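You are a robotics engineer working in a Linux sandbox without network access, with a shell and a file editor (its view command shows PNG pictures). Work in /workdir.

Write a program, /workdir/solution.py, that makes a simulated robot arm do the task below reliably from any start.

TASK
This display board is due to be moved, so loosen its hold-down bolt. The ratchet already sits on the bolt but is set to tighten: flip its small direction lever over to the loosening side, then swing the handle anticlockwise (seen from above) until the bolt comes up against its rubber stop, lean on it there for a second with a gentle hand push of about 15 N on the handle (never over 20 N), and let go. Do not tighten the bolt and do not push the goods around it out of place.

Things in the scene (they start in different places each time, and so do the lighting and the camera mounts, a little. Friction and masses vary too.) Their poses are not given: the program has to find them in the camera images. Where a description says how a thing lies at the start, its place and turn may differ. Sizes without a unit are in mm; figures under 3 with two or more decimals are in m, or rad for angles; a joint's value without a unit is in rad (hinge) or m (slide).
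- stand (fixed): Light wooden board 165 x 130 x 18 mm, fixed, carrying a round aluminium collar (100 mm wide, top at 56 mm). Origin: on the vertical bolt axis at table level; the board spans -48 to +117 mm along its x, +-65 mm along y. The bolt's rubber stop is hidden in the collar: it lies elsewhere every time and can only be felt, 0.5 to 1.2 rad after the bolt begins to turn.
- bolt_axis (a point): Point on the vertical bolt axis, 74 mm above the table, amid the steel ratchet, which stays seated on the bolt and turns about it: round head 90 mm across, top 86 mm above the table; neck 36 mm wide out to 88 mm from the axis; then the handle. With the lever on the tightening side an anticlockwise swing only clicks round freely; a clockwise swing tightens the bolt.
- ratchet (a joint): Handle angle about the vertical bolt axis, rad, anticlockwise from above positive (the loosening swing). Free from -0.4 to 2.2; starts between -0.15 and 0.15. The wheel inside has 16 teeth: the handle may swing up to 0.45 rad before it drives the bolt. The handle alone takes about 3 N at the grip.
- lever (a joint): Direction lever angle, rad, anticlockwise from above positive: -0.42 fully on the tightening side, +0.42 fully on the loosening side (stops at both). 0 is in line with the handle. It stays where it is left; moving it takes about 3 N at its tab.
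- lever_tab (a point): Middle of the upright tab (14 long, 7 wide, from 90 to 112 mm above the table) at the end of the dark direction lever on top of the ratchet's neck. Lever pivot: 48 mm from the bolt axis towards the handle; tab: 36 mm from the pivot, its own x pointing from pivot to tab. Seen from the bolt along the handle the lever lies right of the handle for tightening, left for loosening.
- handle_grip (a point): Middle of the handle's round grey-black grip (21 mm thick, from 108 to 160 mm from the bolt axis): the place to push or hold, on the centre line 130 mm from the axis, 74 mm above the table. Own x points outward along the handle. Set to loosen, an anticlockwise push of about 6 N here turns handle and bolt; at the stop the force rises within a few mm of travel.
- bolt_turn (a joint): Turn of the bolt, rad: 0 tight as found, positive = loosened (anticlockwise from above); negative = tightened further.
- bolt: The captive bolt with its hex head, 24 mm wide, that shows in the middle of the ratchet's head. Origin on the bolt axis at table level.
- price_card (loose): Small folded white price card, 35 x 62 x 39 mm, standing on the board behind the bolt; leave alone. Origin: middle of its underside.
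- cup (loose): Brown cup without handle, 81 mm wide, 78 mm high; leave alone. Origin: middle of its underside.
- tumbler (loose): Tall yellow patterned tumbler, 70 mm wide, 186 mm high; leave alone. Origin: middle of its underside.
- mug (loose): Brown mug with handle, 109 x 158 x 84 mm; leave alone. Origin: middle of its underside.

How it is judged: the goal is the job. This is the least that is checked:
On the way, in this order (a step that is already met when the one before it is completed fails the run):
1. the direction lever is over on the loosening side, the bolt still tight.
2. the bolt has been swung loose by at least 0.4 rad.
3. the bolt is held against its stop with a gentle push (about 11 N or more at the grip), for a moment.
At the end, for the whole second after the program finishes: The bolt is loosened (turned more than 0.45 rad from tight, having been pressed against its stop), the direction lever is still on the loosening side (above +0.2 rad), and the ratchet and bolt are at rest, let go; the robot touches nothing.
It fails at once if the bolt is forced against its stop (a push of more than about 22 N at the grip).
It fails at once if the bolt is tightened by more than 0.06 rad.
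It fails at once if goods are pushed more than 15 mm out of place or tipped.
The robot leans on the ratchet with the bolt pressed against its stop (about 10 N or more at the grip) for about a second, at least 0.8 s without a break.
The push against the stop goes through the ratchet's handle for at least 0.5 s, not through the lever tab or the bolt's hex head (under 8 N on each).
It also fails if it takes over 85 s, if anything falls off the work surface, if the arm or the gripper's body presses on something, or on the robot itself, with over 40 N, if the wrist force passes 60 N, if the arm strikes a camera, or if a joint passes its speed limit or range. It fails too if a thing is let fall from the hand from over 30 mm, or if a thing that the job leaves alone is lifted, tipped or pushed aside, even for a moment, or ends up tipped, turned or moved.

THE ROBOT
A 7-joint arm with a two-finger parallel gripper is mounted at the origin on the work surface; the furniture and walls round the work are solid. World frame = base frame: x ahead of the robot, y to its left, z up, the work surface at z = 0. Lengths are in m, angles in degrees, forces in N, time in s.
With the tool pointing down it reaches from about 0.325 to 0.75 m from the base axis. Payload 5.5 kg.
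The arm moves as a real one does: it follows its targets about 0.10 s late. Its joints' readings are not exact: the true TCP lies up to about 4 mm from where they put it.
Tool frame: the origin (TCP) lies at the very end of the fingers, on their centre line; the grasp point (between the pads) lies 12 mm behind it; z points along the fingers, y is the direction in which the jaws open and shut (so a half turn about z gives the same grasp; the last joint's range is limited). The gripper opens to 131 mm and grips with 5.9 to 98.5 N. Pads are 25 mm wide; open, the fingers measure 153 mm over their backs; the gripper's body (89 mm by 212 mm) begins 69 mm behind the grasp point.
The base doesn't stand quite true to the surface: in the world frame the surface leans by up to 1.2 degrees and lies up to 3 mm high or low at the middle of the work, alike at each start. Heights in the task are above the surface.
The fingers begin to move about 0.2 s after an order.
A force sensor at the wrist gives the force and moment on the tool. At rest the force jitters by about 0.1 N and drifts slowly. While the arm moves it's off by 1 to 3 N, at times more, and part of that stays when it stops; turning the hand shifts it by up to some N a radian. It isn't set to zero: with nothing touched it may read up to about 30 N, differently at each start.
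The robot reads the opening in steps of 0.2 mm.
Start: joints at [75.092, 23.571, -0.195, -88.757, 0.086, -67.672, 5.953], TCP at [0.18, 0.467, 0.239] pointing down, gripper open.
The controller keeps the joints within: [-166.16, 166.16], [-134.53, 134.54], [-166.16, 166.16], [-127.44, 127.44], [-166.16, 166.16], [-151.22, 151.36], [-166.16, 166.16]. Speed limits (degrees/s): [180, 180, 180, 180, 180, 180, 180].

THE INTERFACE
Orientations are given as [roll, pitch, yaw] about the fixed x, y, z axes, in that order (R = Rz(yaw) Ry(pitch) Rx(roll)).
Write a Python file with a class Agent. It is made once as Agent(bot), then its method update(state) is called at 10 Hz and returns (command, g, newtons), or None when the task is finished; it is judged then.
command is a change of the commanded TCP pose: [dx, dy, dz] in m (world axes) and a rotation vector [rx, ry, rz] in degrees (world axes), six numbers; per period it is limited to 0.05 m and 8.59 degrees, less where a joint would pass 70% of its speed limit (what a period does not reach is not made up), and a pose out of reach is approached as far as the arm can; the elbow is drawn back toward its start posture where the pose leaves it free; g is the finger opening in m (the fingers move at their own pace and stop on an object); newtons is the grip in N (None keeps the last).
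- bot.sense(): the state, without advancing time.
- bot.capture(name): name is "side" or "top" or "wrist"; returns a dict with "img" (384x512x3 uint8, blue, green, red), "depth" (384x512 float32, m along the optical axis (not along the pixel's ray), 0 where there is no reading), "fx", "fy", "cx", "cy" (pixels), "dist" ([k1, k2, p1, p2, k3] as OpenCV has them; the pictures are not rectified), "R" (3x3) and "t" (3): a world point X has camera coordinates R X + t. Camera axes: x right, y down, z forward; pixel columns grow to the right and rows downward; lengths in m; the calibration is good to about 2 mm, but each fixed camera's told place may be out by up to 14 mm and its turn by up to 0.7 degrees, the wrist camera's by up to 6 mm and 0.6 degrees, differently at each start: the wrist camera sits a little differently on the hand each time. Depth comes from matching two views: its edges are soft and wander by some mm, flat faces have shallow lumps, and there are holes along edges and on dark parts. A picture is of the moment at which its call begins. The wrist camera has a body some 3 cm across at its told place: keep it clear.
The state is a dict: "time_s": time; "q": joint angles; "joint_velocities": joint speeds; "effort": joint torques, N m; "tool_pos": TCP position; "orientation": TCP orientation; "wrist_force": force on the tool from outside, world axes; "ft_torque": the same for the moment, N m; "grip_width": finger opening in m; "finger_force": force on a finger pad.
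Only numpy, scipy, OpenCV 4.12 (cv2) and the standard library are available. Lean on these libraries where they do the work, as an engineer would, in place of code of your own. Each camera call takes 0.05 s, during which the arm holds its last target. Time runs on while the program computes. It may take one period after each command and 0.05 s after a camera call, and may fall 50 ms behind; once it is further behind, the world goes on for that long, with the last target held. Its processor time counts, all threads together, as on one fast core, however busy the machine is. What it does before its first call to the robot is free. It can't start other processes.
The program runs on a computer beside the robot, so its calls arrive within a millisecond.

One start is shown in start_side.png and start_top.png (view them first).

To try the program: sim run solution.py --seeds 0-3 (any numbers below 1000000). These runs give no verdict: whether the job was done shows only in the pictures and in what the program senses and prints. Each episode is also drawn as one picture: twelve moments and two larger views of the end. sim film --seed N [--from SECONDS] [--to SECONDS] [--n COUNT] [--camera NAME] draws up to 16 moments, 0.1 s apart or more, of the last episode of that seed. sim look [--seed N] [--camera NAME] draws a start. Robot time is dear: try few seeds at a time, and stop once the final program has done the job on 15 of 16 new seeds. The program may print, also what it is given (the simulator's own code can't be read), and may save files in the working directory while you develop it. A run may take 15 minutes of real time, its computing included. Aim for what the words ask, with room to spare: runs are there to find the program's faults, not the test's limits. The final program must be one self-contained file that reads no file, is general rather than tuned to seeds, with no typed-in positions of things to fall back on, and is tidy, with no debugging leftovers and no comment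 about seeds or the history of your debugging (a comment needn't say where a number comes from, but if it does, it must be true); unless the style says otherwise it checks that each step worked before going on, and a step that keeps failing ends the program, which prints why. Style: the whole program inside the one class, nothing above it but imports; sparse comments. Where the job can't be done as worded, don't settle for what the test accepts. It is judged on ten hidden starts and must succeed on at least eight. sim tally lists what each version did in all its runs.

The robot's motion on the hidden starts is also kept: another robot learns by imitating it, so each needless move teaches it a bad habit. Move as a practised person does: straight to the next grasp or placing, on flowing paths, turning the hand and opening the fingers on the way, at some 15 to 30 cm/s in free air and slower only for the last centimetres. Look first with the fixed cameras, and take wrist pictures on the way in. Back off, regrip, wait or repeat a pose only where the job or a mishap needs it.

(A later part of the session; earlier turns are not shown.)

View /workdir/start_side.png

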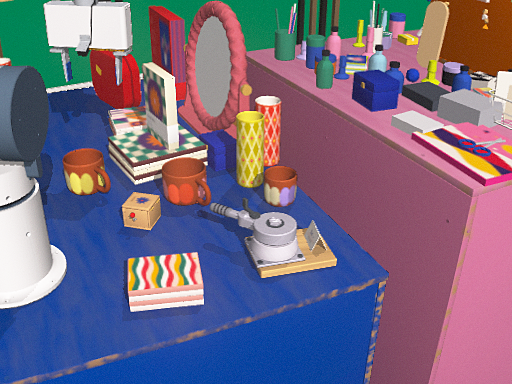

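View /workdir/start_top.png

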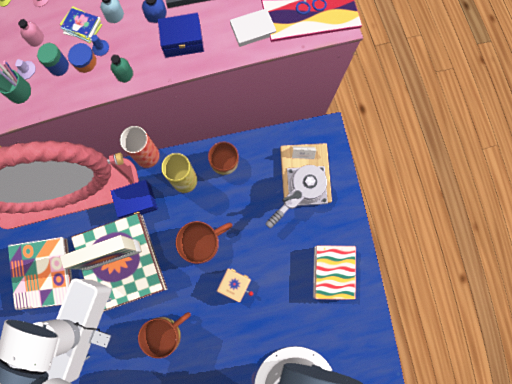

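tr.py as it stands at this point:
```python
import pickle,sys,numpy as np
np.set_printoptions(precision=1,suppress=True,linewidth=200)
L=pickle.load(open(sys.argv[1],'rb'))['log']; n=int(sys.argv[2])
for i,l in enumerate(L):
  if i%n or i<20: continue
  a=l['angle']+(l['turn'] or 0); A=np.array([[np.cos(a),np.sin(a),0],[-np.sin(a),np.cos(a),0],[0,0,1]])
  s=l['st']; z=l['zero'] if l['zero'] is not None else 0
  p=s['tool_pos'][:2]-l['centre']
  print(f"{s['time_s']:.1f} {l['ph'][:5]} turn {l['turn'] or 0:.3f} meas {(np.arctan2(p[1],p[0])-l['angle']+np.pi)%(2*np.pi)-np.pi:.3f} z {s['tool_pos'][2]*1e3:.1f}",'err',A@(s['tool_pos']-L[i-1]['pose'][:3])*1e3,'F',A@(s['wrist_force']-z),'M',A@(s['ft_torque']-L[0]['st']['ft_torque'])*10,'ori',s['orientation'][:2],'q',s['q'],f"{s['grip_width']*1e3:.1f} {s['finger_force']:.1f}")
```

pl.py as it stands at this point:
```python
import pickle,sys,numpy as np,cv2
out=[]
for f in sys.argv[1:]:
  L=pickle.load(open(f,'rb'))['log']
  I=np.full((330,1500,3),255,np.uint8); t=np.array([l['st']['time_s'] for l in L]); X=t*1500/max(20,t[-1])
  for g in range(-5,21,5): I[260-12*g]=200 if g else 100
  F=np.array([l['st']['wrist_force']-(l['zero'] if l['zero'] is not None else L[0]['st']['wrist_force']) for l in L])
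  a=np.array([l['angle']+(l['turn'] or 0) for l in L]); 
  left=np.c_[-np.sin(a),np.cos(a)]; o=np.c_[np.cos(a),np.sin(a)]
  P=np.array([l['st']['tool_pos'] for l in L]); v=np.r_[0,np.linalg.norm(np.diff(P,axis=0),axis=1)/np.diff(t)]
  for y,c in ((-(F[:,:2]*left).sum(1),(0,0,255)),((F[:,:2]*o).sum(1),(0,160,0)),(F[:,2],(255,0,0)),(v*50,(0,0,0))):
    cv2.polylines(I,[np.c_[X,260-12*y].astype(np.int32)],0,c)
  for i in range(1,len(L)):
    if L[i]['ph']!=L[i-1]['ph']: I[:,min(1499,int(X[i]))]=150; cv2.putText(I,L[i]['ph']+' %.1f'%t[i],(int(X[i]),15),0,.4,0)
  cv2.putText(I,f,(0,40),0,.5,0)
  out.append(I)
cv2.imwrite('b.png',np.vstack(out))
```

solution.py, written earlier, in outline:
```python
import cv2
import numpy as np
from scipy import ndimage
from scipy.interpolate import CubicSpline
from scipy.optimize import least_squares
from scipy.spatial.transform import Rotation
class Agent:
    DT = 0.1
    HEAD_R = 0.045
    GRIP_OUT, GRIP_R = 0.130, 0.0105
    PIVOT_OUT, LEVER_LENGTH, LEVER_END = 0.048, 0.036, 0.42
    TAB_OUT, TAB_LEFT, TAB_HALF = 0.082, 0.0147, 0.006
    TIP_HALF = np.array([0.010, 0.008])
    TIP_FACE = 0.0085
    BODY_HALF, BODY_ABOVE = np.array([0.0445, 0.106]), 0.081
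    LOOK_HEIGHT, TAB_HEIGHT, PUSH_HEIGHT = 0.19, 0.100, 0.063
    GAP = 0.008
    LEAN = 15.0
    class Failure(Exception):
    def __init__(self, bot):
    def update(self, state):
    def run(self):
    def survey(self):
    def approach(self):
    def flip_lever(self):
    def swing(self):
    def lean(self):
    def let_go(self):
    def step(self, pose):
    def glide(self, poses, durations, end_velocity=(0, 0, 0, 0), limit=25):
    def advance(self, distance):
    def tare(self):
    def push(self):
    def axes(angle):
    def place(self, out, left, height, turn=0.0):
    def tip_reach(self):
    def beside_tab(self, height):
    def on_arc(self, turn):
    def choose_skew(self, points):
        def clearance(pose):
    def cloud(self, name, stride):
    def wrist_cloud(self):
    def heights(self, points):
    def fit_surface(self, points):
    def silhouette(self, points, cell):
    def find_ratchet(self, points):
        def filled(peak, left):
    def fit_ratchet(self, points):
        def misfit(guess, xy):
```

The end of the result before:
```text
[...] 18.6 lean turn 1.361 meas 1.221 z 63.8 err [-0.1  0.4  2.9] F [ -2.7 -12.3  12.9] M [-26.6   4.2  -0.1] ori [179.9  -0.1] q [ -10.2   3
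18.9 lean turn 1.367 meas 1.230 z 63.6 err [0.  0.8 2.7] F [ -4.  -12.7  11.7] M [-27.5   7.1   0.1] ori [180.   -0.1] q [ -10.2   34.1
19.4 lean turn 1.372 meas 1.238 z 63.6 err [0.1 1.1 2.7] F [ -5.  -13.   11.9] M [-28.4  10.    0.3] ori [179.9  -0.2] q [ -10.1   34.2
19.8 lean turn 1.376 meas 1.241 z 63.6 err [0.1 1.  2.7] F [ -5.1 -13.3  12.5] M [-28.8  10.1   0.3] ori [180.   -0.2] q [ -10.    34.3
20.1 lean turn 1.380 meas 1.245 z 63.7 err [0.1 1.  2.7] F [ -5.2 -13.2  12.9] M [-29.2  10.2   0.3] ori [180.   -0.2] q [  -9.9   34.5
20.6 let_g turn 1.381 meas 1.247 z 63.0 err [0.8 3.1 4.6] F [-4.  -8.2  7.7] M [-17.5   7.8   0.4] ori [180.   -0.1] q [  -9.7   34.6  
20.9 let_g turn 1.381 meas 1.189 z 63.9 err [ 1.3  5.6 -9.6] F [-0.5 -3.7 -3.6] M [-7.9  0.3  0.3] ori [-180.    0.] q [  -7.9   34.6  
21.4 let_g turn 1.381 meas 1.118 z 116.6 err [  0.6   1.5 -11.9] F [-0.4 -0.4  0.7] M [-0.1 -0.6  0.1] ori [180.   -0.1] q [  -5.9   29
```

```bash
cd /workdir; sim film --seed 1 --from 17 --to 23 --n 16 --camera side;  sim film --seed 1 --from 17.2 --to 22 --n 4 --camera wrist; python3 - <<'E'
import pickle,numpy as np
np.set_printoptions(precision=2,suppress=True,linewidth=200)
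L=pickle.load(open('r/550_94.pkl','rb'))['log']
for l in L:
  s=l['st']
  if 16.8<s['time_s']<20.5: print(f"{s['time_s']:.2f} {l['push']:.1f}",s['q'],s['joint_velocities'],s['effort'])
E
```

```text
picture: /workdir/pics/part_1_1.png
picture: /workdir/pics/part_2_1.png
16.85 5.6 [   8.99   33.39   -1.41 -108.97    1.49  -37.97  -35.97] [-1.66  0.5   0.25  1.06 -0.3  -0.68 -6.42] [-11.75 -37.99   4.37  26.3   -6.38  -0.3   -0.78]
16.95 5.6 [   8.83   33.44   -1.39 -108.87    1.46  -38.03  -36.61] [-1.63  0.47  0.27  1.03 -0.3  -0.73 -6.37] [-11.67 -38.08   4.5   26.37  -6.35  -0.26  -0.78]
17.05 5.5 [   8.67   33.49   -1.36 -108.76    1.43  -38.1   -37.25] [-1.63  0.47  0.26  1.05 -0.32 -0.66 -6.39] [-11.57 -38.13   4.61  26.46  -6.28  -0.23  -0.78]
17.15 5.5 [   8.51   33.53   -1.33 -108.65    1.4   -38.17  -37.89] [-1.57  0.46  0.29  1.11 -0.37 -0.72 -6.39] [-11.47 -38.19   4.75  26.52  -6.25  -0.2   -0.79]
17.25 5.4 [   8.35   33.58   -1.3  -108.54    1.36  -38.24  -38.52] [-1.61  0.48  0.26  1.17 -0.38 -0.74 -6.36] [-11.35 -38.26   4.88  26.6   -6.2   -0.16  -0.78]
17.35 5.2 [   8.19   33.63   -1.27 -108.42    1.33  -38.31  -39.15] [-1.6   0.49  0.32  1.12 -0.36 -0.72 -6.28] [-11.23 -38.34   5.02  26.67  -6.14  -0.14  -0.8 ]
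17.45 5.3 [   8.03   33.68   -1.24 -108.31    1.29  -38.38  -39.79] [-1.56  0.5   0.28  1.2  -0.41 -0.76 -6.29] [-11.15 -38.4    5.17  26.71  -6.1   -0.1   -0.8 ]
17.55 4.6 [   7.87   33.73   -1.21 -108.18    1.25  -38.44  -40.42] [-1.73  0.4   0.3   1.48 -1.06 -0.53 -7.42] [-11.01 -38.32   5.43  26.51  -5.9   -0.23  -0.78]
17.65 3.7 [   7.71   33.77   -1.19 -108.03    1.19  -38.48  -41.05] [-1.54  0.53  0.27  1.54 -0.05 -1.29 -7.01] [-10.56 -37.72   5.85  25.78  -5.65  -0.52  -0.77]
17.75 3.9 [   7.53   33.83   -1.15 -107.85    1.13  -38.56  -41.72] [-2.04  0.79  0.36  2.64 -0.31 -0.69 -6.97] [-11.93 -37.15   5.64  26.58  -5.75  -0.48  -0.78]
17.85 2.5 [   7.3    33.9    -1.11 -107.57    1.04  -38.62  -42.39] [-2.32  0.76  0.47  2.47 -1.34 -0.97 -6.44] [-10.4  -37.67   5.85  24.81  -5.46  -0.87  -0.76]
17.95 3.0 [   7.08   33.98   -1.06 -107.36    0.98  -38.71  -43.04] [-1.95  0.71  0.47  2.06 -0.97 -1.1  -5.98] [-10.1  -38.12   5.74  25.11  -5.6   -0.88  -0.75]
18.05 2.8 [   6.88   34.05   -1.02 -107.18    0.93  -38.79  -43.68] [-1.87  0.71  0.47  1.63 -0.37 -0.7  -6.54] [-10.3  -38.06   5.74  25.1   -5.5   -0.96  -0.76]
18.15 2.5 [   6.7    34.11   -0.98 -107.02    0.88  -38.87  -44.32] [-1.7   0.59  0.45  1.65 -0.26 -0.83 -6.33] [-10.35 -37.89   5.82  24.81  -5.43  -1.11  -0.73]
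18.25 1.5 [   6.54   34.16   -0.94 -106.86    0.84  -38.94  -44.94] [-1.58  0.58  0.38  1.42 -0.2  -0.48 -5.92] [-10.44 -37.68   5.85  24.45  -5.33  -1.23  -0.74]
18.35 1.0 [   6.39   34.22   -0.9  -106.72    0.79  -39.01  -45.56] [-1.53  0.59  0.44  1.74 -0.48 -1.09 -6.14] [-10.47 -37.65   5.84  24.34  -5.31  -1.43  -0.73]
18.45 1.5 [   6.24   34.28   -0.86 -106.58    0.76  -39.1   -46.18] [-1.6   0.58  0.44  1.26 -0.41 -0.76 -6.16] [-10.52 -37.63   5.87  24.1   -5.24  -1.44  -0.72]
18.55 1.2 [   6.09   34.34   -0.81 -106.44    0.72  -39.18  -46.79] [-1.46  0.6   0.46  1.42 -0.35 -0.87 -6.11] [-10.37 -37.66   5.96  23.96  -5.19  -1.54  -0.71]
18.65 1.1 [   5.94   34.39   -0.77 -106.3     0.68  -39.27  -47.4 ] [-1.46  0.57  0.48  1.34 -0.31 -0.93 -6.09] [-10.42 -37.55   5.93  23.87  -5.22  -1.55  -0.72]
18.75 1.5 [   5.8    34.45   -0.72 -106.17    0.65  -39.37  -48.01] [-1.45  0.57  0.47  1.34 -0.35 -0.92 -6.1 ] [-10.73 -37.33   5.73  23.95  -5.32  -1.42  -0.73]
18.85 2.0 [   5.65   34.51   -0.68 -106.03    0.62  -39.46  -48.62] [-1.44  0.56  0.46  1.35 -0.39 -0.87 -6.02] [-10.88 -37.17   5.64  24.    -5.4   -1.32  -0.73]
18.95 2.4 [   5.51   34.57   -0.63 -105.89    0.58  -39.55  -49.22] [-1.43  0.6   0.47  1.36 -0.38 -0.86 -6.02] [-11.06 -37.11   5.52  24.09  -5.5   -1.21  -0.73]
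19.05 3.2 [   5.37   34.63   -0.58 -105.75    0.54  -39.64  -49.83] [-1.44  0.61  0.42  1.4  -0.41 -0.83 -6.  ] [-11.19 -37.02   5.43  24.19  -5.58  -1.1   -0.75]
19.15 3.5 [   5.22   34.69   -0.54 -105.61    0.5   -39.73  -50.43] [-1.43  0.66  0.45  1.5  -0.4  -0.87 -6.02] [-11.37 -36.93   5.32  24.29  -5.65  -0.99  -0.74]
19.25 3.8 [   5.08   34.75   -0.49 -105.46    0.46  -39.81  -51.03] [-1.45  0.63  0.43  1.47 -0.41 -0.87 -6.03] [-11.53 -36.81   5.25  24.42  -5.74  -0.85  -0.73]
19.35 4.8 [   4.94   34.82   -0.44 -105.32    0.42  -39.9   -51.63] [-1.41  0.65  0.43  1.48 -0.42 -0.85 -6.01] [-11.66 -36.74   5.18  24.53  -5.81  -0.73  -0.73]
19.45 4.1 [   4.79   34.89   -0.4  -105.17    0.37  -39.98  -52.23] [-1.65  0.71  0.63  1.51 -0.06 -0.85 -5.89] [-11.58 -37.08   5.31  24.52  -5.7   -0.9   -0.74]
19.55 4.5 [   4.65   34.95   -0.35 -105.02    0.33  -40.06  -52.82] [-1.43  0.72  0.46  1.6  -0.54 -0.83 -5.92] [-11.66 -37.21   5.2   24.73  -5.82  -0.76  -0.74]
19.65 4.8 [   4.51   35.02   -0.3  -104.86    0.28  -40.15  -53.42] [-1.39  0.66  0.5   1.52 -0.45 -0.99 -5.92] [-11.58 -37.36   5.22  24.77  -5.84  -0.69  -0.72]
19.75 5.1 [   4.37   35.08   -0.25 -104.71    0.24  -40.25  -54.01] [-1.35  0.65  0.52  1.5  -0.38 -1.02 -5.87] [-11.73 -37.29   5.13  24.89  -5.9   -0.57  -0.75]
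19.85 5.6 [   4.24   35.14   -0.2  -104.56    0.2   -40.35  -54.6 ] [-1.34  0.63  0.52  1.52 -0.4  -1.01 -5.88] [-11.91 -37.18   5.08  25.03  -5.98  -0.43  -0.74]
19.95 6.1 [   4.11   35.21   -0.15 -104.41    0.16  -40.46  -55.19] [-1.33  0.64  0.53  1.51 -0.38 -1.04 -5.86] [-12.05 -37.09   5.03  25.15  -6.05  -0.32  -0.75]
20.05 6.8 [   3.98   35.27   -0.09 -104.25    0.12  -40.56  -55.77] [-1.31  0.67  0.54  1.57 -0.48 -1.05 -5.84] [-12.15 -37.04   4.99  25.25  -6.09  -0.21  -0.74]
20.15 7.2 [   3.84   35.34   -0.04 -104.09    0.08  -40.67  -56.36] [-1.32  0.66  0.58  1.58 -0.38 -1.07 -5.84] [-12.25 -36.96   4.95  25.37  -6.16  -0.08  -0.74]
20.25 7.3 [   3.71   35.41    0.01 -103.94    0.04  -40.77  -56.94] [-1.28  0.7   0.56  1.58 -0.41 -1.03 -5.8 ] [-12.37 -36.9    4.93  25.49  -6.23   0.04  -0.75]
20.35 7.6 [   3.58   35.47    0.07 -103.78   -0.01  -40.88  -57.52] [-1.27  0.65  0.56  1.55 -0.39 -1.07 -5.83] [-12.49 -36.84   4.91  25.59  -6.28   0.16  -0.75]
20.45 8.0 [   3.46   35.54    0.12 -103.62   -0.05  -40.99  -58.1 ] [-1.3   0.66  0.53  1.6  -0.41 -1.03 -5.78] [-12.58 -36.76   4.88  25.71  -6.33   0.28  -0.76]
```

View /workdir/pics/part_1_1.png

View /workdir/pics/part_2_1.png

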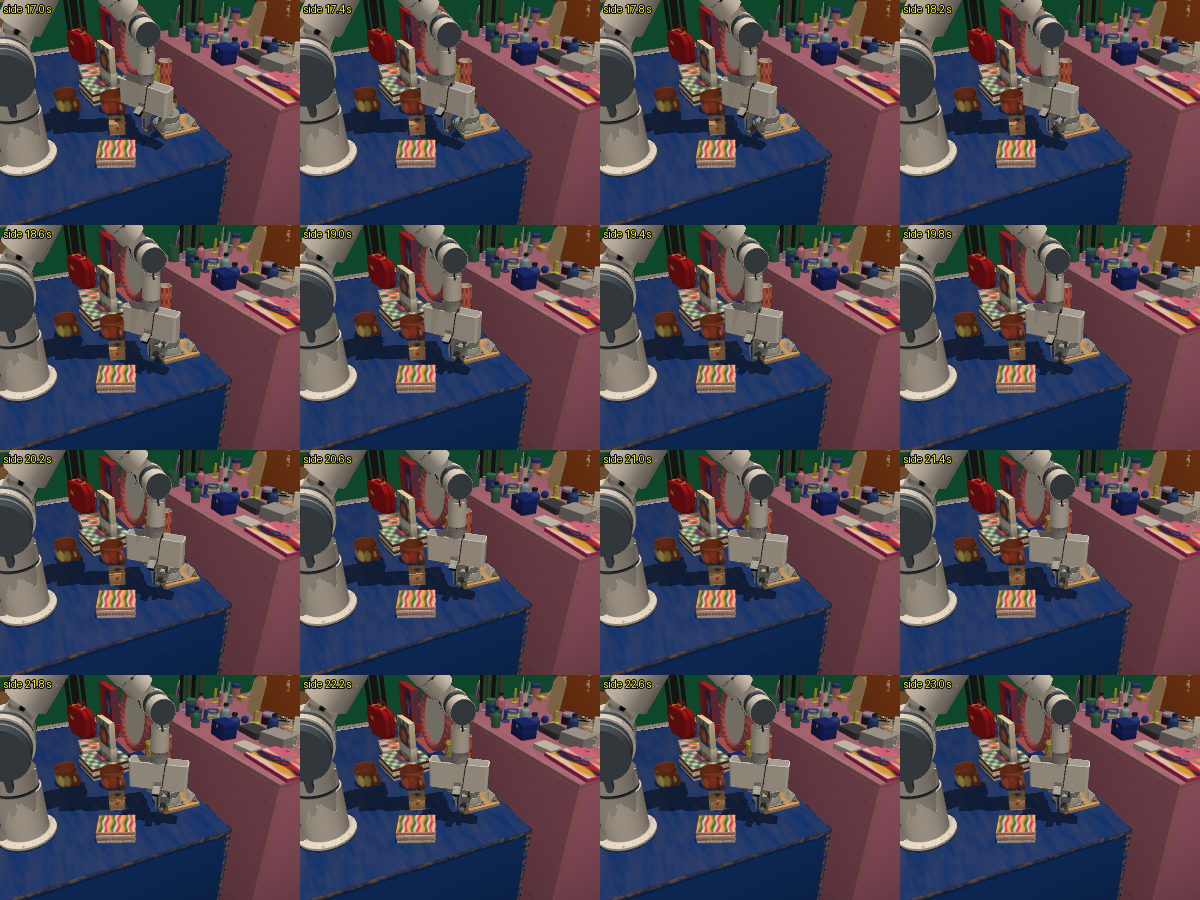

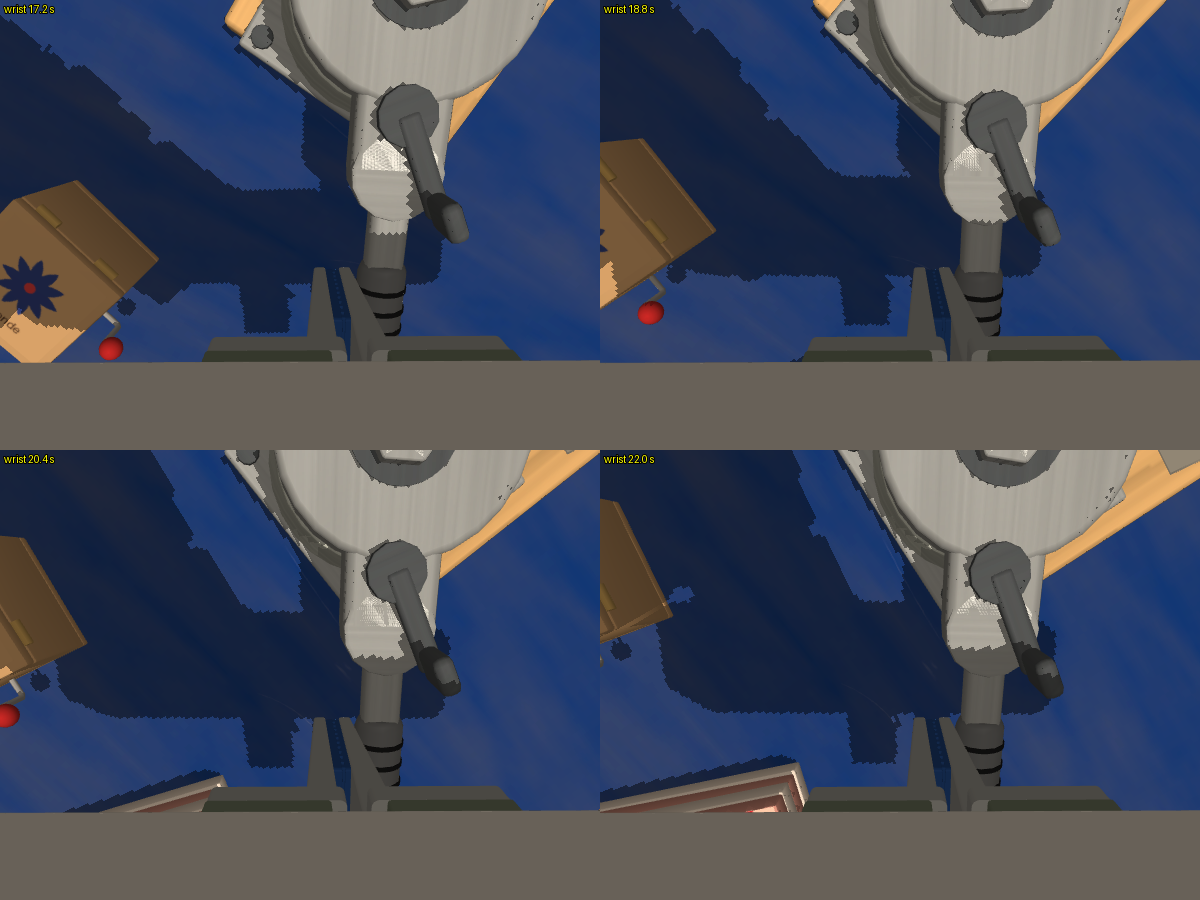

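```bash
cd /workdir; cat > hexf.sh <<'E'
seed=$1; shift; fs=""
while [ $# -gt 0 ]; do f=$(sim film --seed $seed --from $1 --to $2 --n 4 --camera wrist | sed 's/picture: //'); fs="$fs $f"; shift; shift; done
python3 - $fs <<'P'
import cv2,sys,numpy as np
R=[]
for f in sys.argv[1:]:
  I=cv2.imread(f); r=[]
  for y,x in ((0,0),(0,600),(450,0),(450,600)):
    t=I[y:y+280,x+220:x+600].copy(); t[-16:,:90]=I[y:y+16,x:x+90]; r.append(t)
  R.append(np.hstack(r))
cv2.imwrite('a.png',np.vstack(R))
P
E
bash hexf.sh 1 6.3 7.8 8.5 11.5 12.5 15.5 16.5 19.5 20.5 23.5
```

View /workdir/a.png

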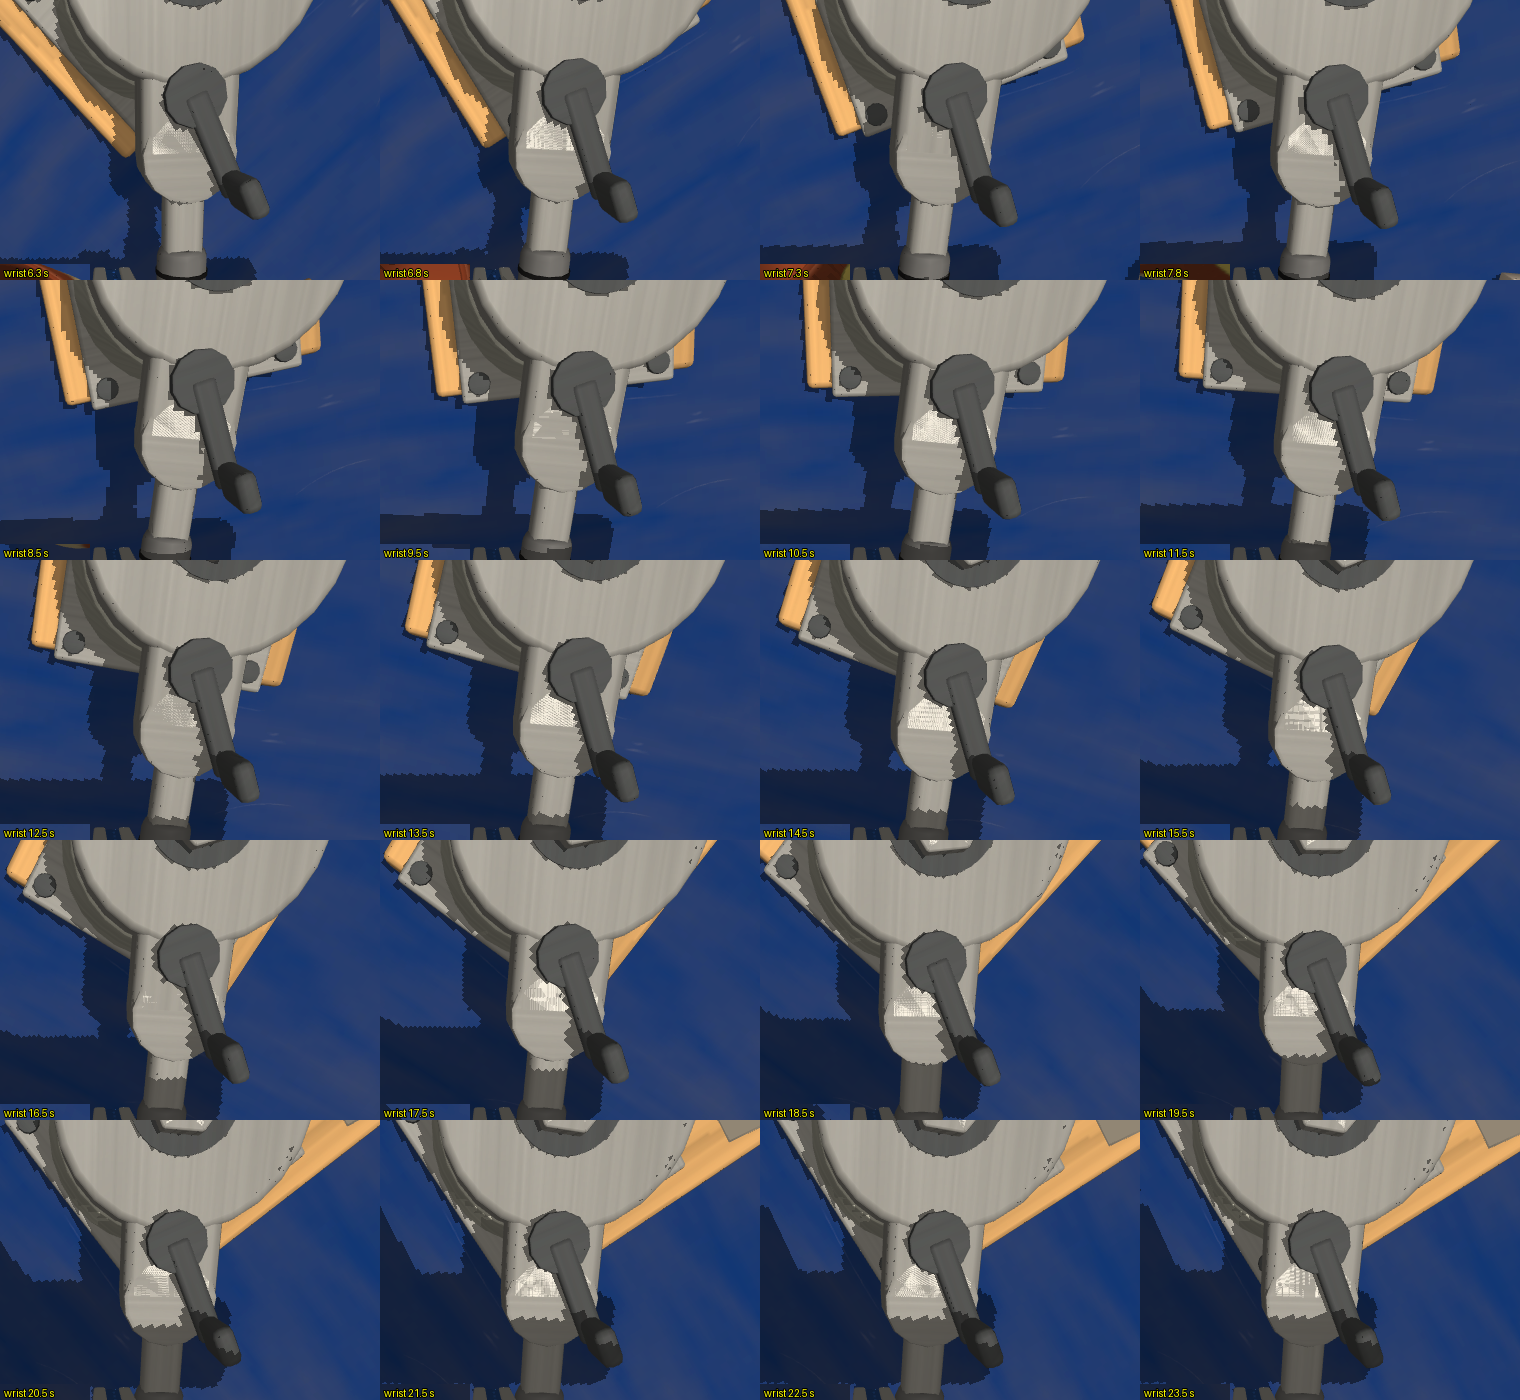

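```bash
cd /workdir; cat > rect.py <<'E'
import pickle,sys,numpy as np,cv2
from solution import Agent
class B:
    def capture(s,n): return s.c
def ortho(c,centre,angle,z,S=5):
    o,l=np.meshgrid(np.arange(-20,125,1/S),np.arange(35,-35,-1/S))
    xy=centre+np.dstack([o,l])/1e3@Agent.axes(angle)
    X=np.dstack([xy,z(xy)]).reshape(-1,3)@c['R'].T+c['t']
    n=X[:,:2]/X[:,2:]; n*=1+c['dist'][0]*(n**2).sum(1,keepdims=True)
    m=(n*[c['fx'],c['fy']]+[c['cx'],c['cy']]).reshape(*o.shape,2).astype(np.float32)
    return cv2.remap(c['img'],m,None,cv2.INTER_CUBIC)
if __name__=='__main__':
  rows=[]
  for f in sys.argv[1:]:
    d=pickle.load(open(f,'rb')); r=[]
    for n,c,st in d['caps'][1:3]:
        b=B(); b.c=c; a=Agent(b); a.state=st; a.TIP_FACE=.0085
        P=a.cloud('wrist',2); P=P[np.linalg.norm(P[:,:2]-st['tool_pos'][:2],axis=1)>.02]
        if not r: a.fit_surface(P); sf=a.surface; a.find_ratchet(P[P[:,2]<.125]); ce=a.centre,a.angle
        a.surface=sf; a.centre,a.angle=ce; a.fit_ratchet(P); a.fit_ratchet(P)
        I=ortho(c,a.centre,a.angle,lambda xy:xy@sf[:2]+sf[2]+.091)
        I=np.clip(I*1.6,0,255).astype(np.uint8)
        for s in (-.42,0,.42): cv2.line(I,(68*5,175),(int(68*5+250*np.cos(s)),int(175-250*np.sin(s))),(0,0,255))
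        r.append(I)
    rows.append(np.hstack(r))
  cv2.imwrite('a.png',np.vstack(rows))
E
python3 rect.py r/*; python3 tr.py r/550_94.pkl 1 | sed -n 15,32p | cut -c1-110
```

View /workdir/a.png

```text
3.5 flip_ turn 0.000 meas -0.425 z 98.5 err [-0.8 -0.1  1.2] F [ 0.6  0.5 -0.3] M [-0.5 -0.4  0.2] ori [180.  
3.6 flip_ turn 0.000 meas -0.427 z 97.3 err [-0.9 -0.7  0.8] F [ 0.3  0.3 -0.1] M [-0.7 -0.3  0.2] ori [180.  
3.7 flip_ turn 0.000 meas -0.415 z 95.4 err [-0.6 -1.4 -0.5] F [ 0.4  0.5 -0.2] M [-0.7 -0.4  0.3] ori [179.9 
3.8 flip_ turn 0.000 meas -0.386 z 93.2 err [-0.1 -1.6 -2.4] F [ 0.1  0.1 -0.4] M [-0.8 -0.3  0.2] ori [179.7 
3.9 flip_ turn 0.000 meas -0.356 z 93.1 err [-0.2 -2.3 -2.3] F [ 0.9  0.5 -0.1] M [-0.7 -0.3  0.2] ori [179.7 
4.0 flip_ turn 0.000 meas -0.329 z 94.3 err [-0.6 -3.8 -1.1] F [ 1.6 -1.7 -1.6] M [-5.8 -2.4  0.1] ori [179.9 
4.1 flip_ turn 0.000 meas -0.294 z 95.0 err [-0.2 -5.2 -0.5] F [ 2.9 -2.7 -1.2] M [-8.  -5.3 -0. ] ori [-180. 
4.2 flip_ turn 0.000 meas -0.242 z 95.6 err [-0.3 -5.2 -0.2] F [ 2.8 -2.4 -0.5] M [-7.9 -5.8 -0.1] ori [-180. 
4.3 flip_ turn 0.000 meas -0.184 z 96.1 err [-0.7 -4.7 -0.1] F [ 2.4 -2.5 -0.6] M [-7.1 -5.2 -0.1] ori [-180. 
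4.4 flip_ turn 0.000 meas -0.132 z 96.4 err [-0.8 -4.5 -0.1] F [ 2.7 -3.1 -1.7] M [-9.1 -5.1  0.3] ori [-180. 
4.5 flip_ turn 0.000 meas -0.083 z 96.8 err [-1.1 -4.  -0. ] F [ 1.6 -3.6 -2.5] M [-9.9 -3.2  0.4] ori [-180. 
4.6 flip_ turn 0.000 meas -0.041 z 97.3 err [-1.6 -3.4  0.2] F [-0.2 -3.9 -3.1] M [-11.    0.2   0.6] ori [-17
4.7 flip_ turn 0.000 meas -0.008 z 97.7 err [-2.  -2.7  0.4] F [-1.5 -4.1 -3.5] M [-12.4   3.6   0.7] ori [-17
4.8 flip_ turn 0.000 meas 0.011 z 98.0 err [-2.1 -1.8  0.6] F [-1.8 -5.1 -3.3] M [-13.7   4.8   0.8] ori [-179
4.9 flip_ turn 0.000 meas 0.020 z 98.1 err [-3.5 -0.4  0.2] F [-2.2 -4.8 -3.2] M [-13.6   5.6   0.8] ori [-179
5.0 flip_ turn 0.000 meas 0.019 z 98.8 err [-6.4  2.5 -0.2] F [-1.8 -3.  -1.4] M [-9.7  5.   0.7] ori [-179.9 
5.1 flip_ turn 0.000 meas 0.011 z 99.6 err [-9.5  6.4 -0.4] F [-0.1  1.   0. ] M [0.1 0.4 0.3] ori [-180.    -
5.2 flip_ turn 0.000 meas -0.045 z 100.2 err [-9.1  6.7 -0.2] F [0.6 0.9 0.1] M [-0.3 -0.4  0.2] ori [180.   -
```

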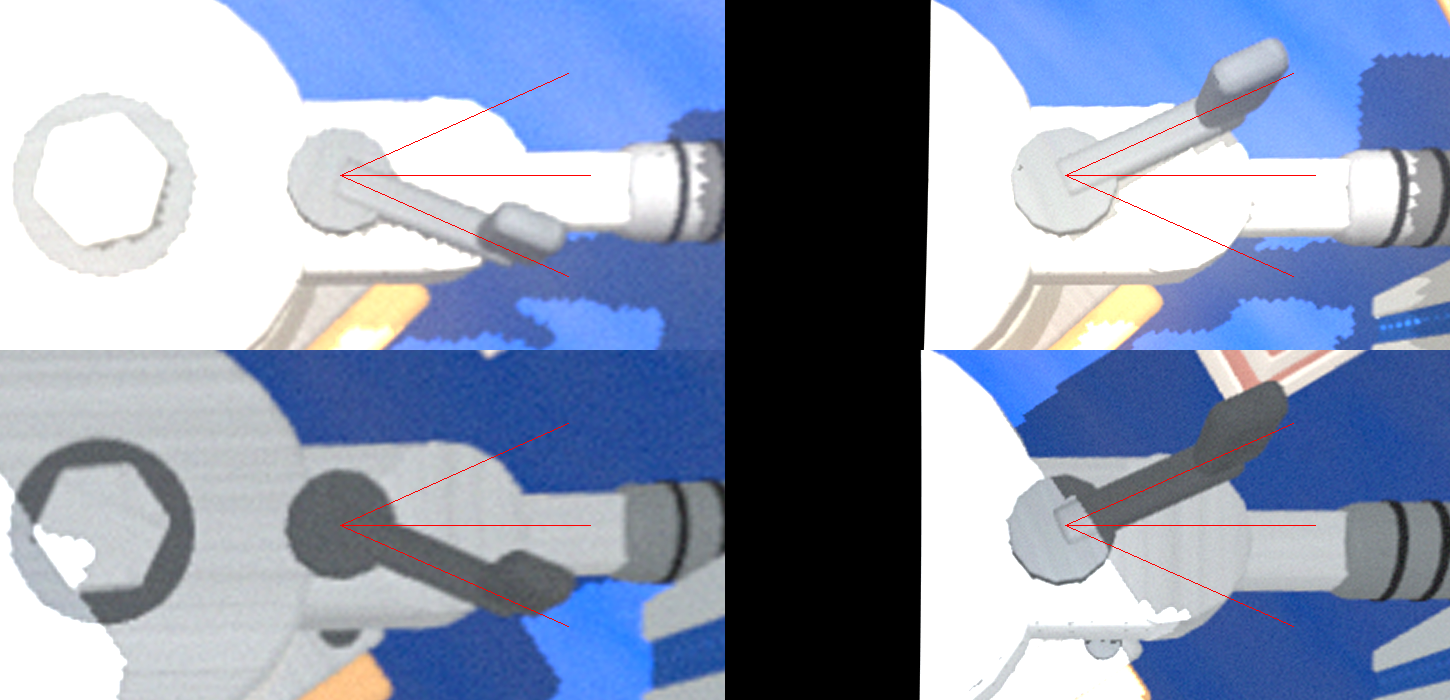

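```bash
cd /workdir; cat > diag.txt <<'E'

Dbg=Agent
class Agent(Dbg):
    pitch=0.0; prev=None
    def step(s,pose):
        Rof=lambda yaw,p: Rotation.from_euler('z',yaw)*Rotation.from_euler('y',-p)
        if s.prev is None: s.prev=Rof(s.pose[3],0)
        if s.state['time_s']>5.0: s.pitch=min(np.radians(12),s.pitch+np.radians(1.2))
        c,g,n=Base.step(s,pose)
        R=Rof(pose[3],s.pitch); c[3:]=np.degrees((R*s.prev.inv()).as_rotvec()); s.prev=R
        if hasattr(s,'turn') and len(s.forces)%3==0:
            s.bot.capture('wrist'); s.lastn=len(s.bot.caps)
        return c,g,n
    def lever_is_over(s): return True
    def lean(s):
        for i in range(100):
            e=18-s.push()
            if e<0.5: break
            yield s.advance(np.clip(.0002*e,0,.0008))
        for i in range(15): yield s.advance(0)
E
cat solution.py dbg.txt diag.txt > dev2.py; mkdir -p old; mv r/* old; sim run dev2.py --seeds 0-1 | cut -c1-400; python3 pl.py r/*
```

View /workdir/b.png

```text
seed 0: stopped at 27.90 s: the program stopped with an error, or used up its computing time (27.9 s)
  peaks (forces smoothed over 0.04 s; joint_speed as a share of its limit): {'wrist_N': 26.29, 'joint_speed': 0.21}
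  printed:
    Traceback (most recent call last):
      File "/workdir/dev2.py", line 335, in update
        pickle.dump(dict(log=s.log,caps=s.bot.caps),open(f'r/{int(c[0]*1000)}_{int(c[1]*1000)}.pkl','wb'))
        ~~~~~~~~~~~^^^^^^^^^^^^^^^^^^^^^^^^^^^^^^^^^^^^^^^^^^^^^^^^^^^^^^^^^^^^^^^^^^^^^^^^^^^^^^^^^^^^^^^
    OSError: [Errno 27] File too large
    0.00 approach cpu 0.087 c [ 0.5587 -0.0651] a 2.548 skew 0 found [1.62, 1.3] q None off 0 lever None surf [ 0.0147 -0.0045 -0.0085]
    2.85 flip_lever cpu 0.025 c [ 0.5455 -0.062 ] a 2.554 skew 0 found [1.74] q (329, np.float64(0.001196731859617231)) off [0.1 1.2 0. ] lever None surf [ 0.012  -0.0029 -0.0078]
    Done: bolt loosened to its stop.
    turn 1.518 lean [11.3, 11.5, 11.7, 12.1, 12.2, 12.5, 13.1, 13.1, 13.2, 14.0, 14.1, 14.2, 15.0, 14.4, 15.1, 15.3, 15.4, 15.9, 15.9, 16.1, 16.4, 16.5, 16.6, 16.8, 16.9, 17.1, 16.9, 17.4, 17.4, 17.3, 17.2, 16.9, 17.2, 17.1, 17.0, 17.2, 17.2, 17.5, 17.5, 17.3, 17.4, 17.2, 17.1, 17.3, 17.2, 17.2, 17.2, 17.3, 17.3, 17.2, 17.2, 17.2] end [0.2 0.4 0.6]
seed 1: stopped at 31.12 s: the program stopped with an error, or used up its computing time (31.12 s, 0.07 s of it while the program computed)
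  peaks (forces smoothed over 0.04 s; joint_speed as a share of its limit): {'wrist_N': 27.7, 'joint_speed': 0.17}
  printed:
    Traceback (most recent call last):
      File "/workdir/dev2.py", line 335, in update
        pickle.dump(dict(log=s.log,caps=s.bot.caps),open(f'r/{int(c[0]*1000)}_{int(c[1]*1000)}.pkl','wb'))
        ~~~~~~~~~~~^^^^^^^^^^^^^^^^^^^^^^^^^^^^^^^^^^^^^^^^^^^^^^^^^^^^^^^^^^^^^^^^^^^^^^^^^^^^^^^^^^^^^^^
    OSError: [Errno 27] File too large
    0.00 approach cpu 0.160 c [0.5506 0.0942] a 2.548 skew 0 found [1.7, 1.17] q None off 0 lever None surf [ 0.0141  0.003  -0.0136]
    2.33 flip_lever cpu 0.036 c [0.5577 0.077 ] a 2.579 skew 0 found [1.81] q (336, np.float64(0.0011742336285273701)) off [ 1.  -4.8  0. ] lever None surf [ 0.0099 -0.009  -0.0064]
    Done: bolt loosened to its stop.
    turn 1.891 lean [11.3, 11.5, 11.6, 11.9, 12.1, 12.6, 13.4, 13.2, 13.4, 14.0, 13.9, 14.4, 14.7, 14.7, 14.8, 15.5, 15.5, 15.7, 16.1, 16.1, 16.3, 16.5, 16.5, 17.1, 17.2, 17.1, 17.4, 17.5, 17.5, 17.4, 17.5, 17.3, 17.3, 17.0, 17.0, 17.0, 17.0, 16.9, 17.0, 17.0, 17.0, 17.1] end [ 0.8 -0.5  0.1]
seed 0 drawn, picture: /workdir/pics/film_15_0.png
seed 1 drawn, picture: /workdir/pics/film_15_1.png
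2 run
Traceback (most recent call last):
  File "/workdir/pl.py", line 4, in <module>
    L=pickle.load(open(f,'rb'))['log']
      ~~~~~~~~~~~^^^^^^^^^^^^^^
_pickle.UnpicklingError: pickle data was truncated
```

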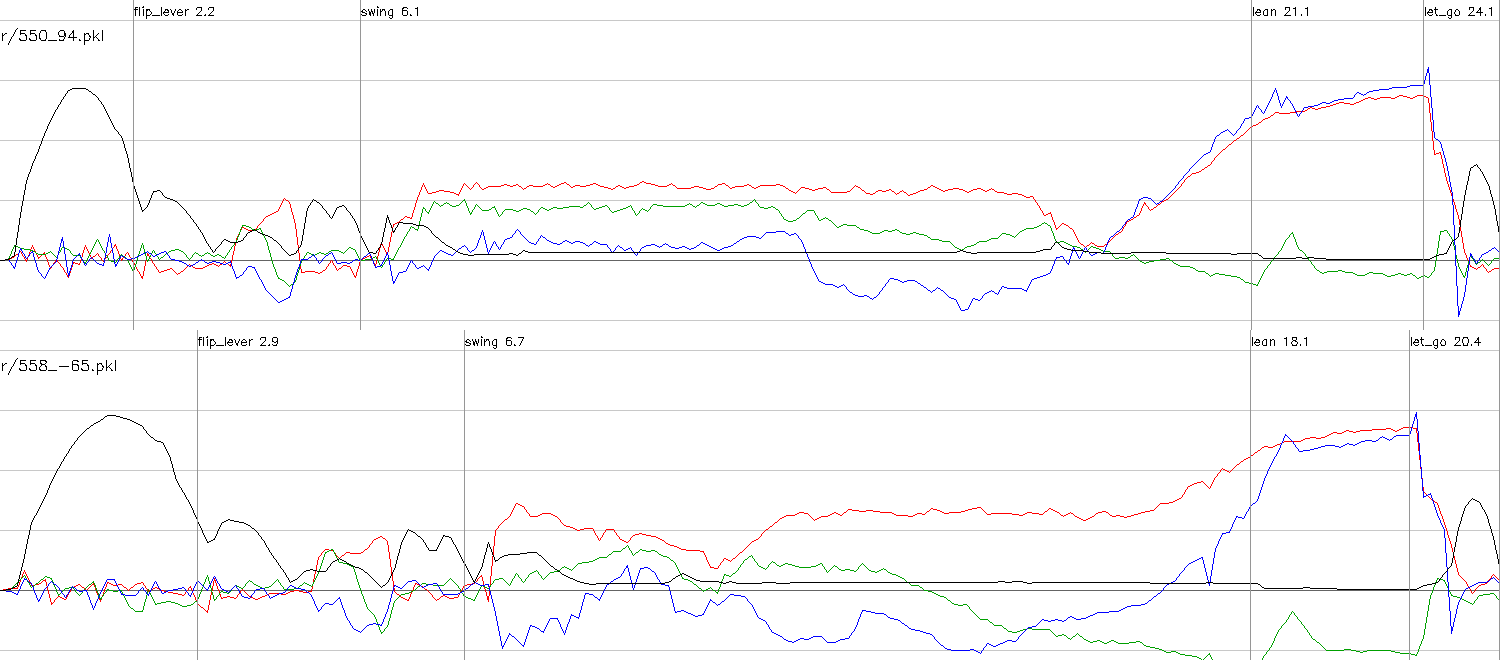

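```bash
cd /workdir; ls -la r; cat > sal.py <<'E'
import pickle,glob,numpy as np,cv2
from rect import *
for f in glob.glob('r/*.pkl'):
    u=pickle._Unpickler(open(f,'rb'))
    try: u.load()
    except Exception as e: pass
    M=list(u.memo.values())
    log=[m for m in M if isinstance(m,dict) and 'ph' in m]
    caps=[m for m in M if isinstance(m,tuple) and len(m)==3 and isinstance(m[0],str) and m[0] in('top','wrist')]
    print(f,len(log),len(caps),caps[-1][2]['time_s'])
    pickle.dump(dict(log=log,caps=caps),open('old/diag'+f[2:],'wb'))
E
python3 sal.py; rm r/*; python3 pl.py old/diag*; cat > hx.py <<'E'
import pickle,sys,numpy as np,cv2
d=pickle.load(open(sys.argv[1],'rb')); L={l['st']['time_s']:l for l in d['log']}
T=[]
for n,c,st in d['caps'][2:]:
    l=L[st['time_s']]; S=4
    o,q=np.meshgrid(np.arange(-22,22,1/S),np.arange(22,-22,-1/S))
    X=np.dstack([l['centre'][0]+o/1e3,l['centre'][1]+q/1e3,o*0+.089]).reshape(-1,3)@c['R'].T+c['t']
    n=X[:,:2]/X[:,2:]; n*=1+c['dist'][0]*(n**2).sum(1,keepdims=True)
    m=(n*[c['fx'],c['fy']]+[c['cx'],c['cy']]).reshape(*o.shape,2).astype(np.float32)
    I=cv2.remap(c['img'],m,None,cv2.INTER_CUBIC)
    g=cv2.GaussianBlur(I.mean(2),(0,0),2); gx=cv2.Sobel(g,-1,1,0); gy=-cv2.Sobel(g,-1,0,1)
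    z=(np.hypot(gx,gy)*np.exp(6j*np.arctan2(gy,gx)))[np.hypot(o,q)<21].sum()
    print(f"{st['time_s']:.1f} turn {l['turn']:.3f} push {l['push']:.1f} Fz {(st['wrist_force']-l['zero'])[2]:.1f} hex {np.angle(z)/6:.3f}")
    cv2.putText(I,f"{st['time_s']:.1f} {l['push']:.1f}",(0,12),0,.4,(0,0,255)); T.append(I)
T=T[::2]
while len(T)%8: T.append(T[0]*0)
cv2.imwrite('a.png',np.vstack([np.hstack(T[i:i+8]) for i in range(0,len(T),8)]))
E
for f in old/diag558* old/diag550*; do python3 hx.py $f; done
```

View /workdir/b.png

View /workdir/a.png

```text
total 131080
drwxr-xr-x 2 agent agent     4096 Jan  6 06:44 .
drwxr-xr-x 7 agent agent     4096 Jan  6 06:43 ..
-rw-r--r-- 1 agent agent 67108864 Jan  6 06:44 550_94.pkl
-rw-r--r-- 1 agent agent 67108864 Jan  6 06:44 558_-65.pkl
r/550_94.pkl 275 48 22.125
r/558_-65.pkl 249 48 22.65
6.9 turn 0.031 push 1.6 Fz -0.6 hex 0.375
7.2 turn 0.169 push 5.0 Fz -4.3 hex -0.503
7.6 turn 0.308 push 6.8 Fz -0.5 hex -0.365
8.0 turn 0.402 push 6.4 Fz -2.2 hex -0.233
8.3 turn 0.444 push 6.1 Fz -1.3 hex -0.162
8.7 turn 0.472 push 5.7 Fz 0.9 hex -0.126
9.0 turn 0.500 push 6.0 Fz 3.4 hex -0.099
9.3 turn 0.527 push 6.1 Fz 3.6 hex -0.072
9.7 turn 0.555 push 5.9 Fz 4.3 hex -0.038
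10.1 turn 0.583 push 6.1 Fz 4.9 hex -0.013
10.4 turn 0.610 push 6.0 Fz 5.5 hex 0.010
10.8 turn 0.638 push 5.6 Fz 6.1 hex 0.040
11.1 turn 0.666 push 5.3 Fz 4.9 hex 0.069
11.4 turn 0.694 push 5.6 Fz 5.0 hex 0.098
11.8 turn 0.721 push 5.7 Fz 4.7 hex 0.131
12.2 turn 0.749 push 5.5 Fz 3.8 hex 0.166
12.5 turn 0.777 push 5.8 Fz 3.3 hex 0.201
12.8 turn 0.804 push 5.6 Fz 3.9 hex 0.241
13.2 turn 0.832 push 6.0 Fz 4.4 hex 0.283
13.6 turn 0.860 push 6.4 Fz 5.0 hex 0.309
13.9 turn 0.887 push 6.1 Fz 1.8 hex 0.348
14.2 turn 0.915 push 5.4 Fz -0.2 hex 0.391
14.6 turn 0.943 push 5.6 Fz -2.2 hex 0.422
14.9 turn 0.970 push 5.4 Fz -2.5 hex 0.450
15.3 turn 0.998 push 4.7 Fz 0.5 hex 0.448
15.7 turn 1.026 push 3.9 Fz 0.6 hex 0.469
16.0 turn 1.054 push 4.0 Fz -0.5 hex 0.446
16.4 turn 1.081 push 3.4 Fz -0.1 hex 0.463
16.7 turn 1.109 push 3.2 Fz -0.1 hex 0.489
17.1 turn 1.137 push 2.1 Fz 0.8 hex 0.517
17.4 turn 1.164 push 2.4 Fz 1.2 hex -0.502
17.8 turn 1.192 push 2.8 Fz 1.9 hex -0.476
18.1 turn 1.220 push 4.0 Fz 4.1 hex -0.446
18.4 turn 1.247 push 5.4 Fz 5.4 hex -0.421
18.8 turn 1.275 push 6.8 Fz 6.7 hex -0.397
19.1 turn 1.303 push 7.6 Fz 8.2 hex -0.367
19.5 turn 1.330 push 8.9 Fz 10.2 hex -0.338
19.9 turn 1.358 push 10.0 Fz 10.5 hex -0.311
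20.2 turn 1.386 push 10.5 Fz 10.9 hex -0.276
20.6 turn 1.404 push 11.7 Fz 12.7 hex -0.253
20.9 turn 1.423 push 12.5 Fz 13.8 hex -0.234
21.2 turn 1.441 push 13.2 Fz 15.1 hex -0.214
21.6 turn 1.459 push 14.2 Fz 17.0 hex -0.195
21.9 turn 1.474 push 15.1 Fz 17.5 hex -0.180
22.3 turn 1.485 push 15.9 Fz 19.0 hex -0.166
22.6 turn 1.494 push 16.4 Fz 19.3 hex -0.156
6.4 turn 0.031 push 0.2 Fz -0.9 hex 0.482
6.7 turn 0.169 push 2.3 Fz -1.8 hex -0.452
7.1 turn 0.308 push 4.7 Fz -2.5 hex -0.304
7.4 turn 0.402 push 5.4 Fz -3.8 hex -0.173
7.8 turn 0.444 push 5.5 Fz -2.7 hex -0.110
8.1 turn 0.472 push 5.6 Fz -2.9 hex -0.073
8.5 turn 0.500 push 5.6 Fz -3.7 hex -0.049
8.8 turn 0.527 push 5.2 Fz -3.6 hex -0.019
9.2 turn 0.555 push 5.4 Fz -3.7 hex 0.011
9.5 turn 0.583 push 5.3 Fz -4.2 hex 0.042
9.9 turn 0.610 push 5.3 Fz -3.7 hex 0.069
10.2 turn 0.638 push 5.1 Fz -4.0 hex 0.103
10.6 turn 0.666 push 5.3 Fz -4.4 hex 0.132
10.9 turn 0.694 push 5.2 Fz -3.8 hex 0.156
11.3 turn 0.721 push 5.5 Fz -3.0 hex 0.182
11.6 turn 0.749 push 5.3 Fz -1.4 hex 0.199
12.0 turn 0.777 push 4.9 Fz -1.6 hex 0.225
12.3 turn 0.804 push 5.1 Fz -1.9 hex 0.254
12.7 turn 0.832 push 5.4 Fz -1.1 hex 0.281
13.0 turn 0.860 push 5.2 Fz -0.9 hex 0.311
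13.4 turn 0.887 push 5.1 Fz 0.1 hex 0.343
13.7 turn 0.915 push 4.8 Fz 1.5 hex 0.356
14.1 turn 0.943 push 4.8 Fz 2.0 hex 0.387
14.4 turn 0.970 push 4.6 Fz 2.1 hex 0.415
14.8 turn 0.998 push 4.5 Fz 2.0 hex 0.443
15.1 turn 1.026 push 4.5 Fz 2.5 hex 0.476
15.5 turn 1.054 push 4.3 Fz 2.6 hex 0.510
15.8 turn 1.081 push 4.6 Fz 1.3 hex -0.510
16.2 turn 1.109 push 4.7 Fz -0.5 hex -0.469
16.5 turn 1.137 push 4.5 Fz -2.6 hex -0.429
16.9 turn 1.164 push 4.6 Fz -3.4 hex -0.397
17.2 turn 1.192 push 4.8 Fz -4.4 hex -0.380
17.6 turn 1.220 push 4.9 Fz -2.1 hex -0.362
17.9 turn 1.247 push 4.7 Fz -1.7 hex -0.342
18.3 turn 1.275 push 4.3 Fz -0.6 hex -0.320
18.6 turn 1.303 push 4.5 Fz 3.8 hex -0.302
19.0 turn 1.330 push 4.4 Fz 3.9 hex -0.282
19.3 turn 1.358 push 3.6 Fz 3.7 hex -0.261
19.7 turn 1.386 push 3.8 Fz 3.1 hex -0.238
20.0 turn 1.414 push 3.2 Fz 1.3 hex -0.213
20.4 turn 1.441 push 2.4 Fz 1.0 hex -0.141
20.7 turn 1.469 push 0.5 Fz 0.4 hex -0.114
21.1 turn 1.497 push 0.6 Fz 1.6 hex -0.088
21.4 turn 1.524 push 1.8 Fz 1.9 hex -0.057
21.8 turn 1.552 push 2.7 Fz 1.9 hex -0.030
22.1 turn 1.580 push 4.1 Fz 2.7 hex -0.003
```

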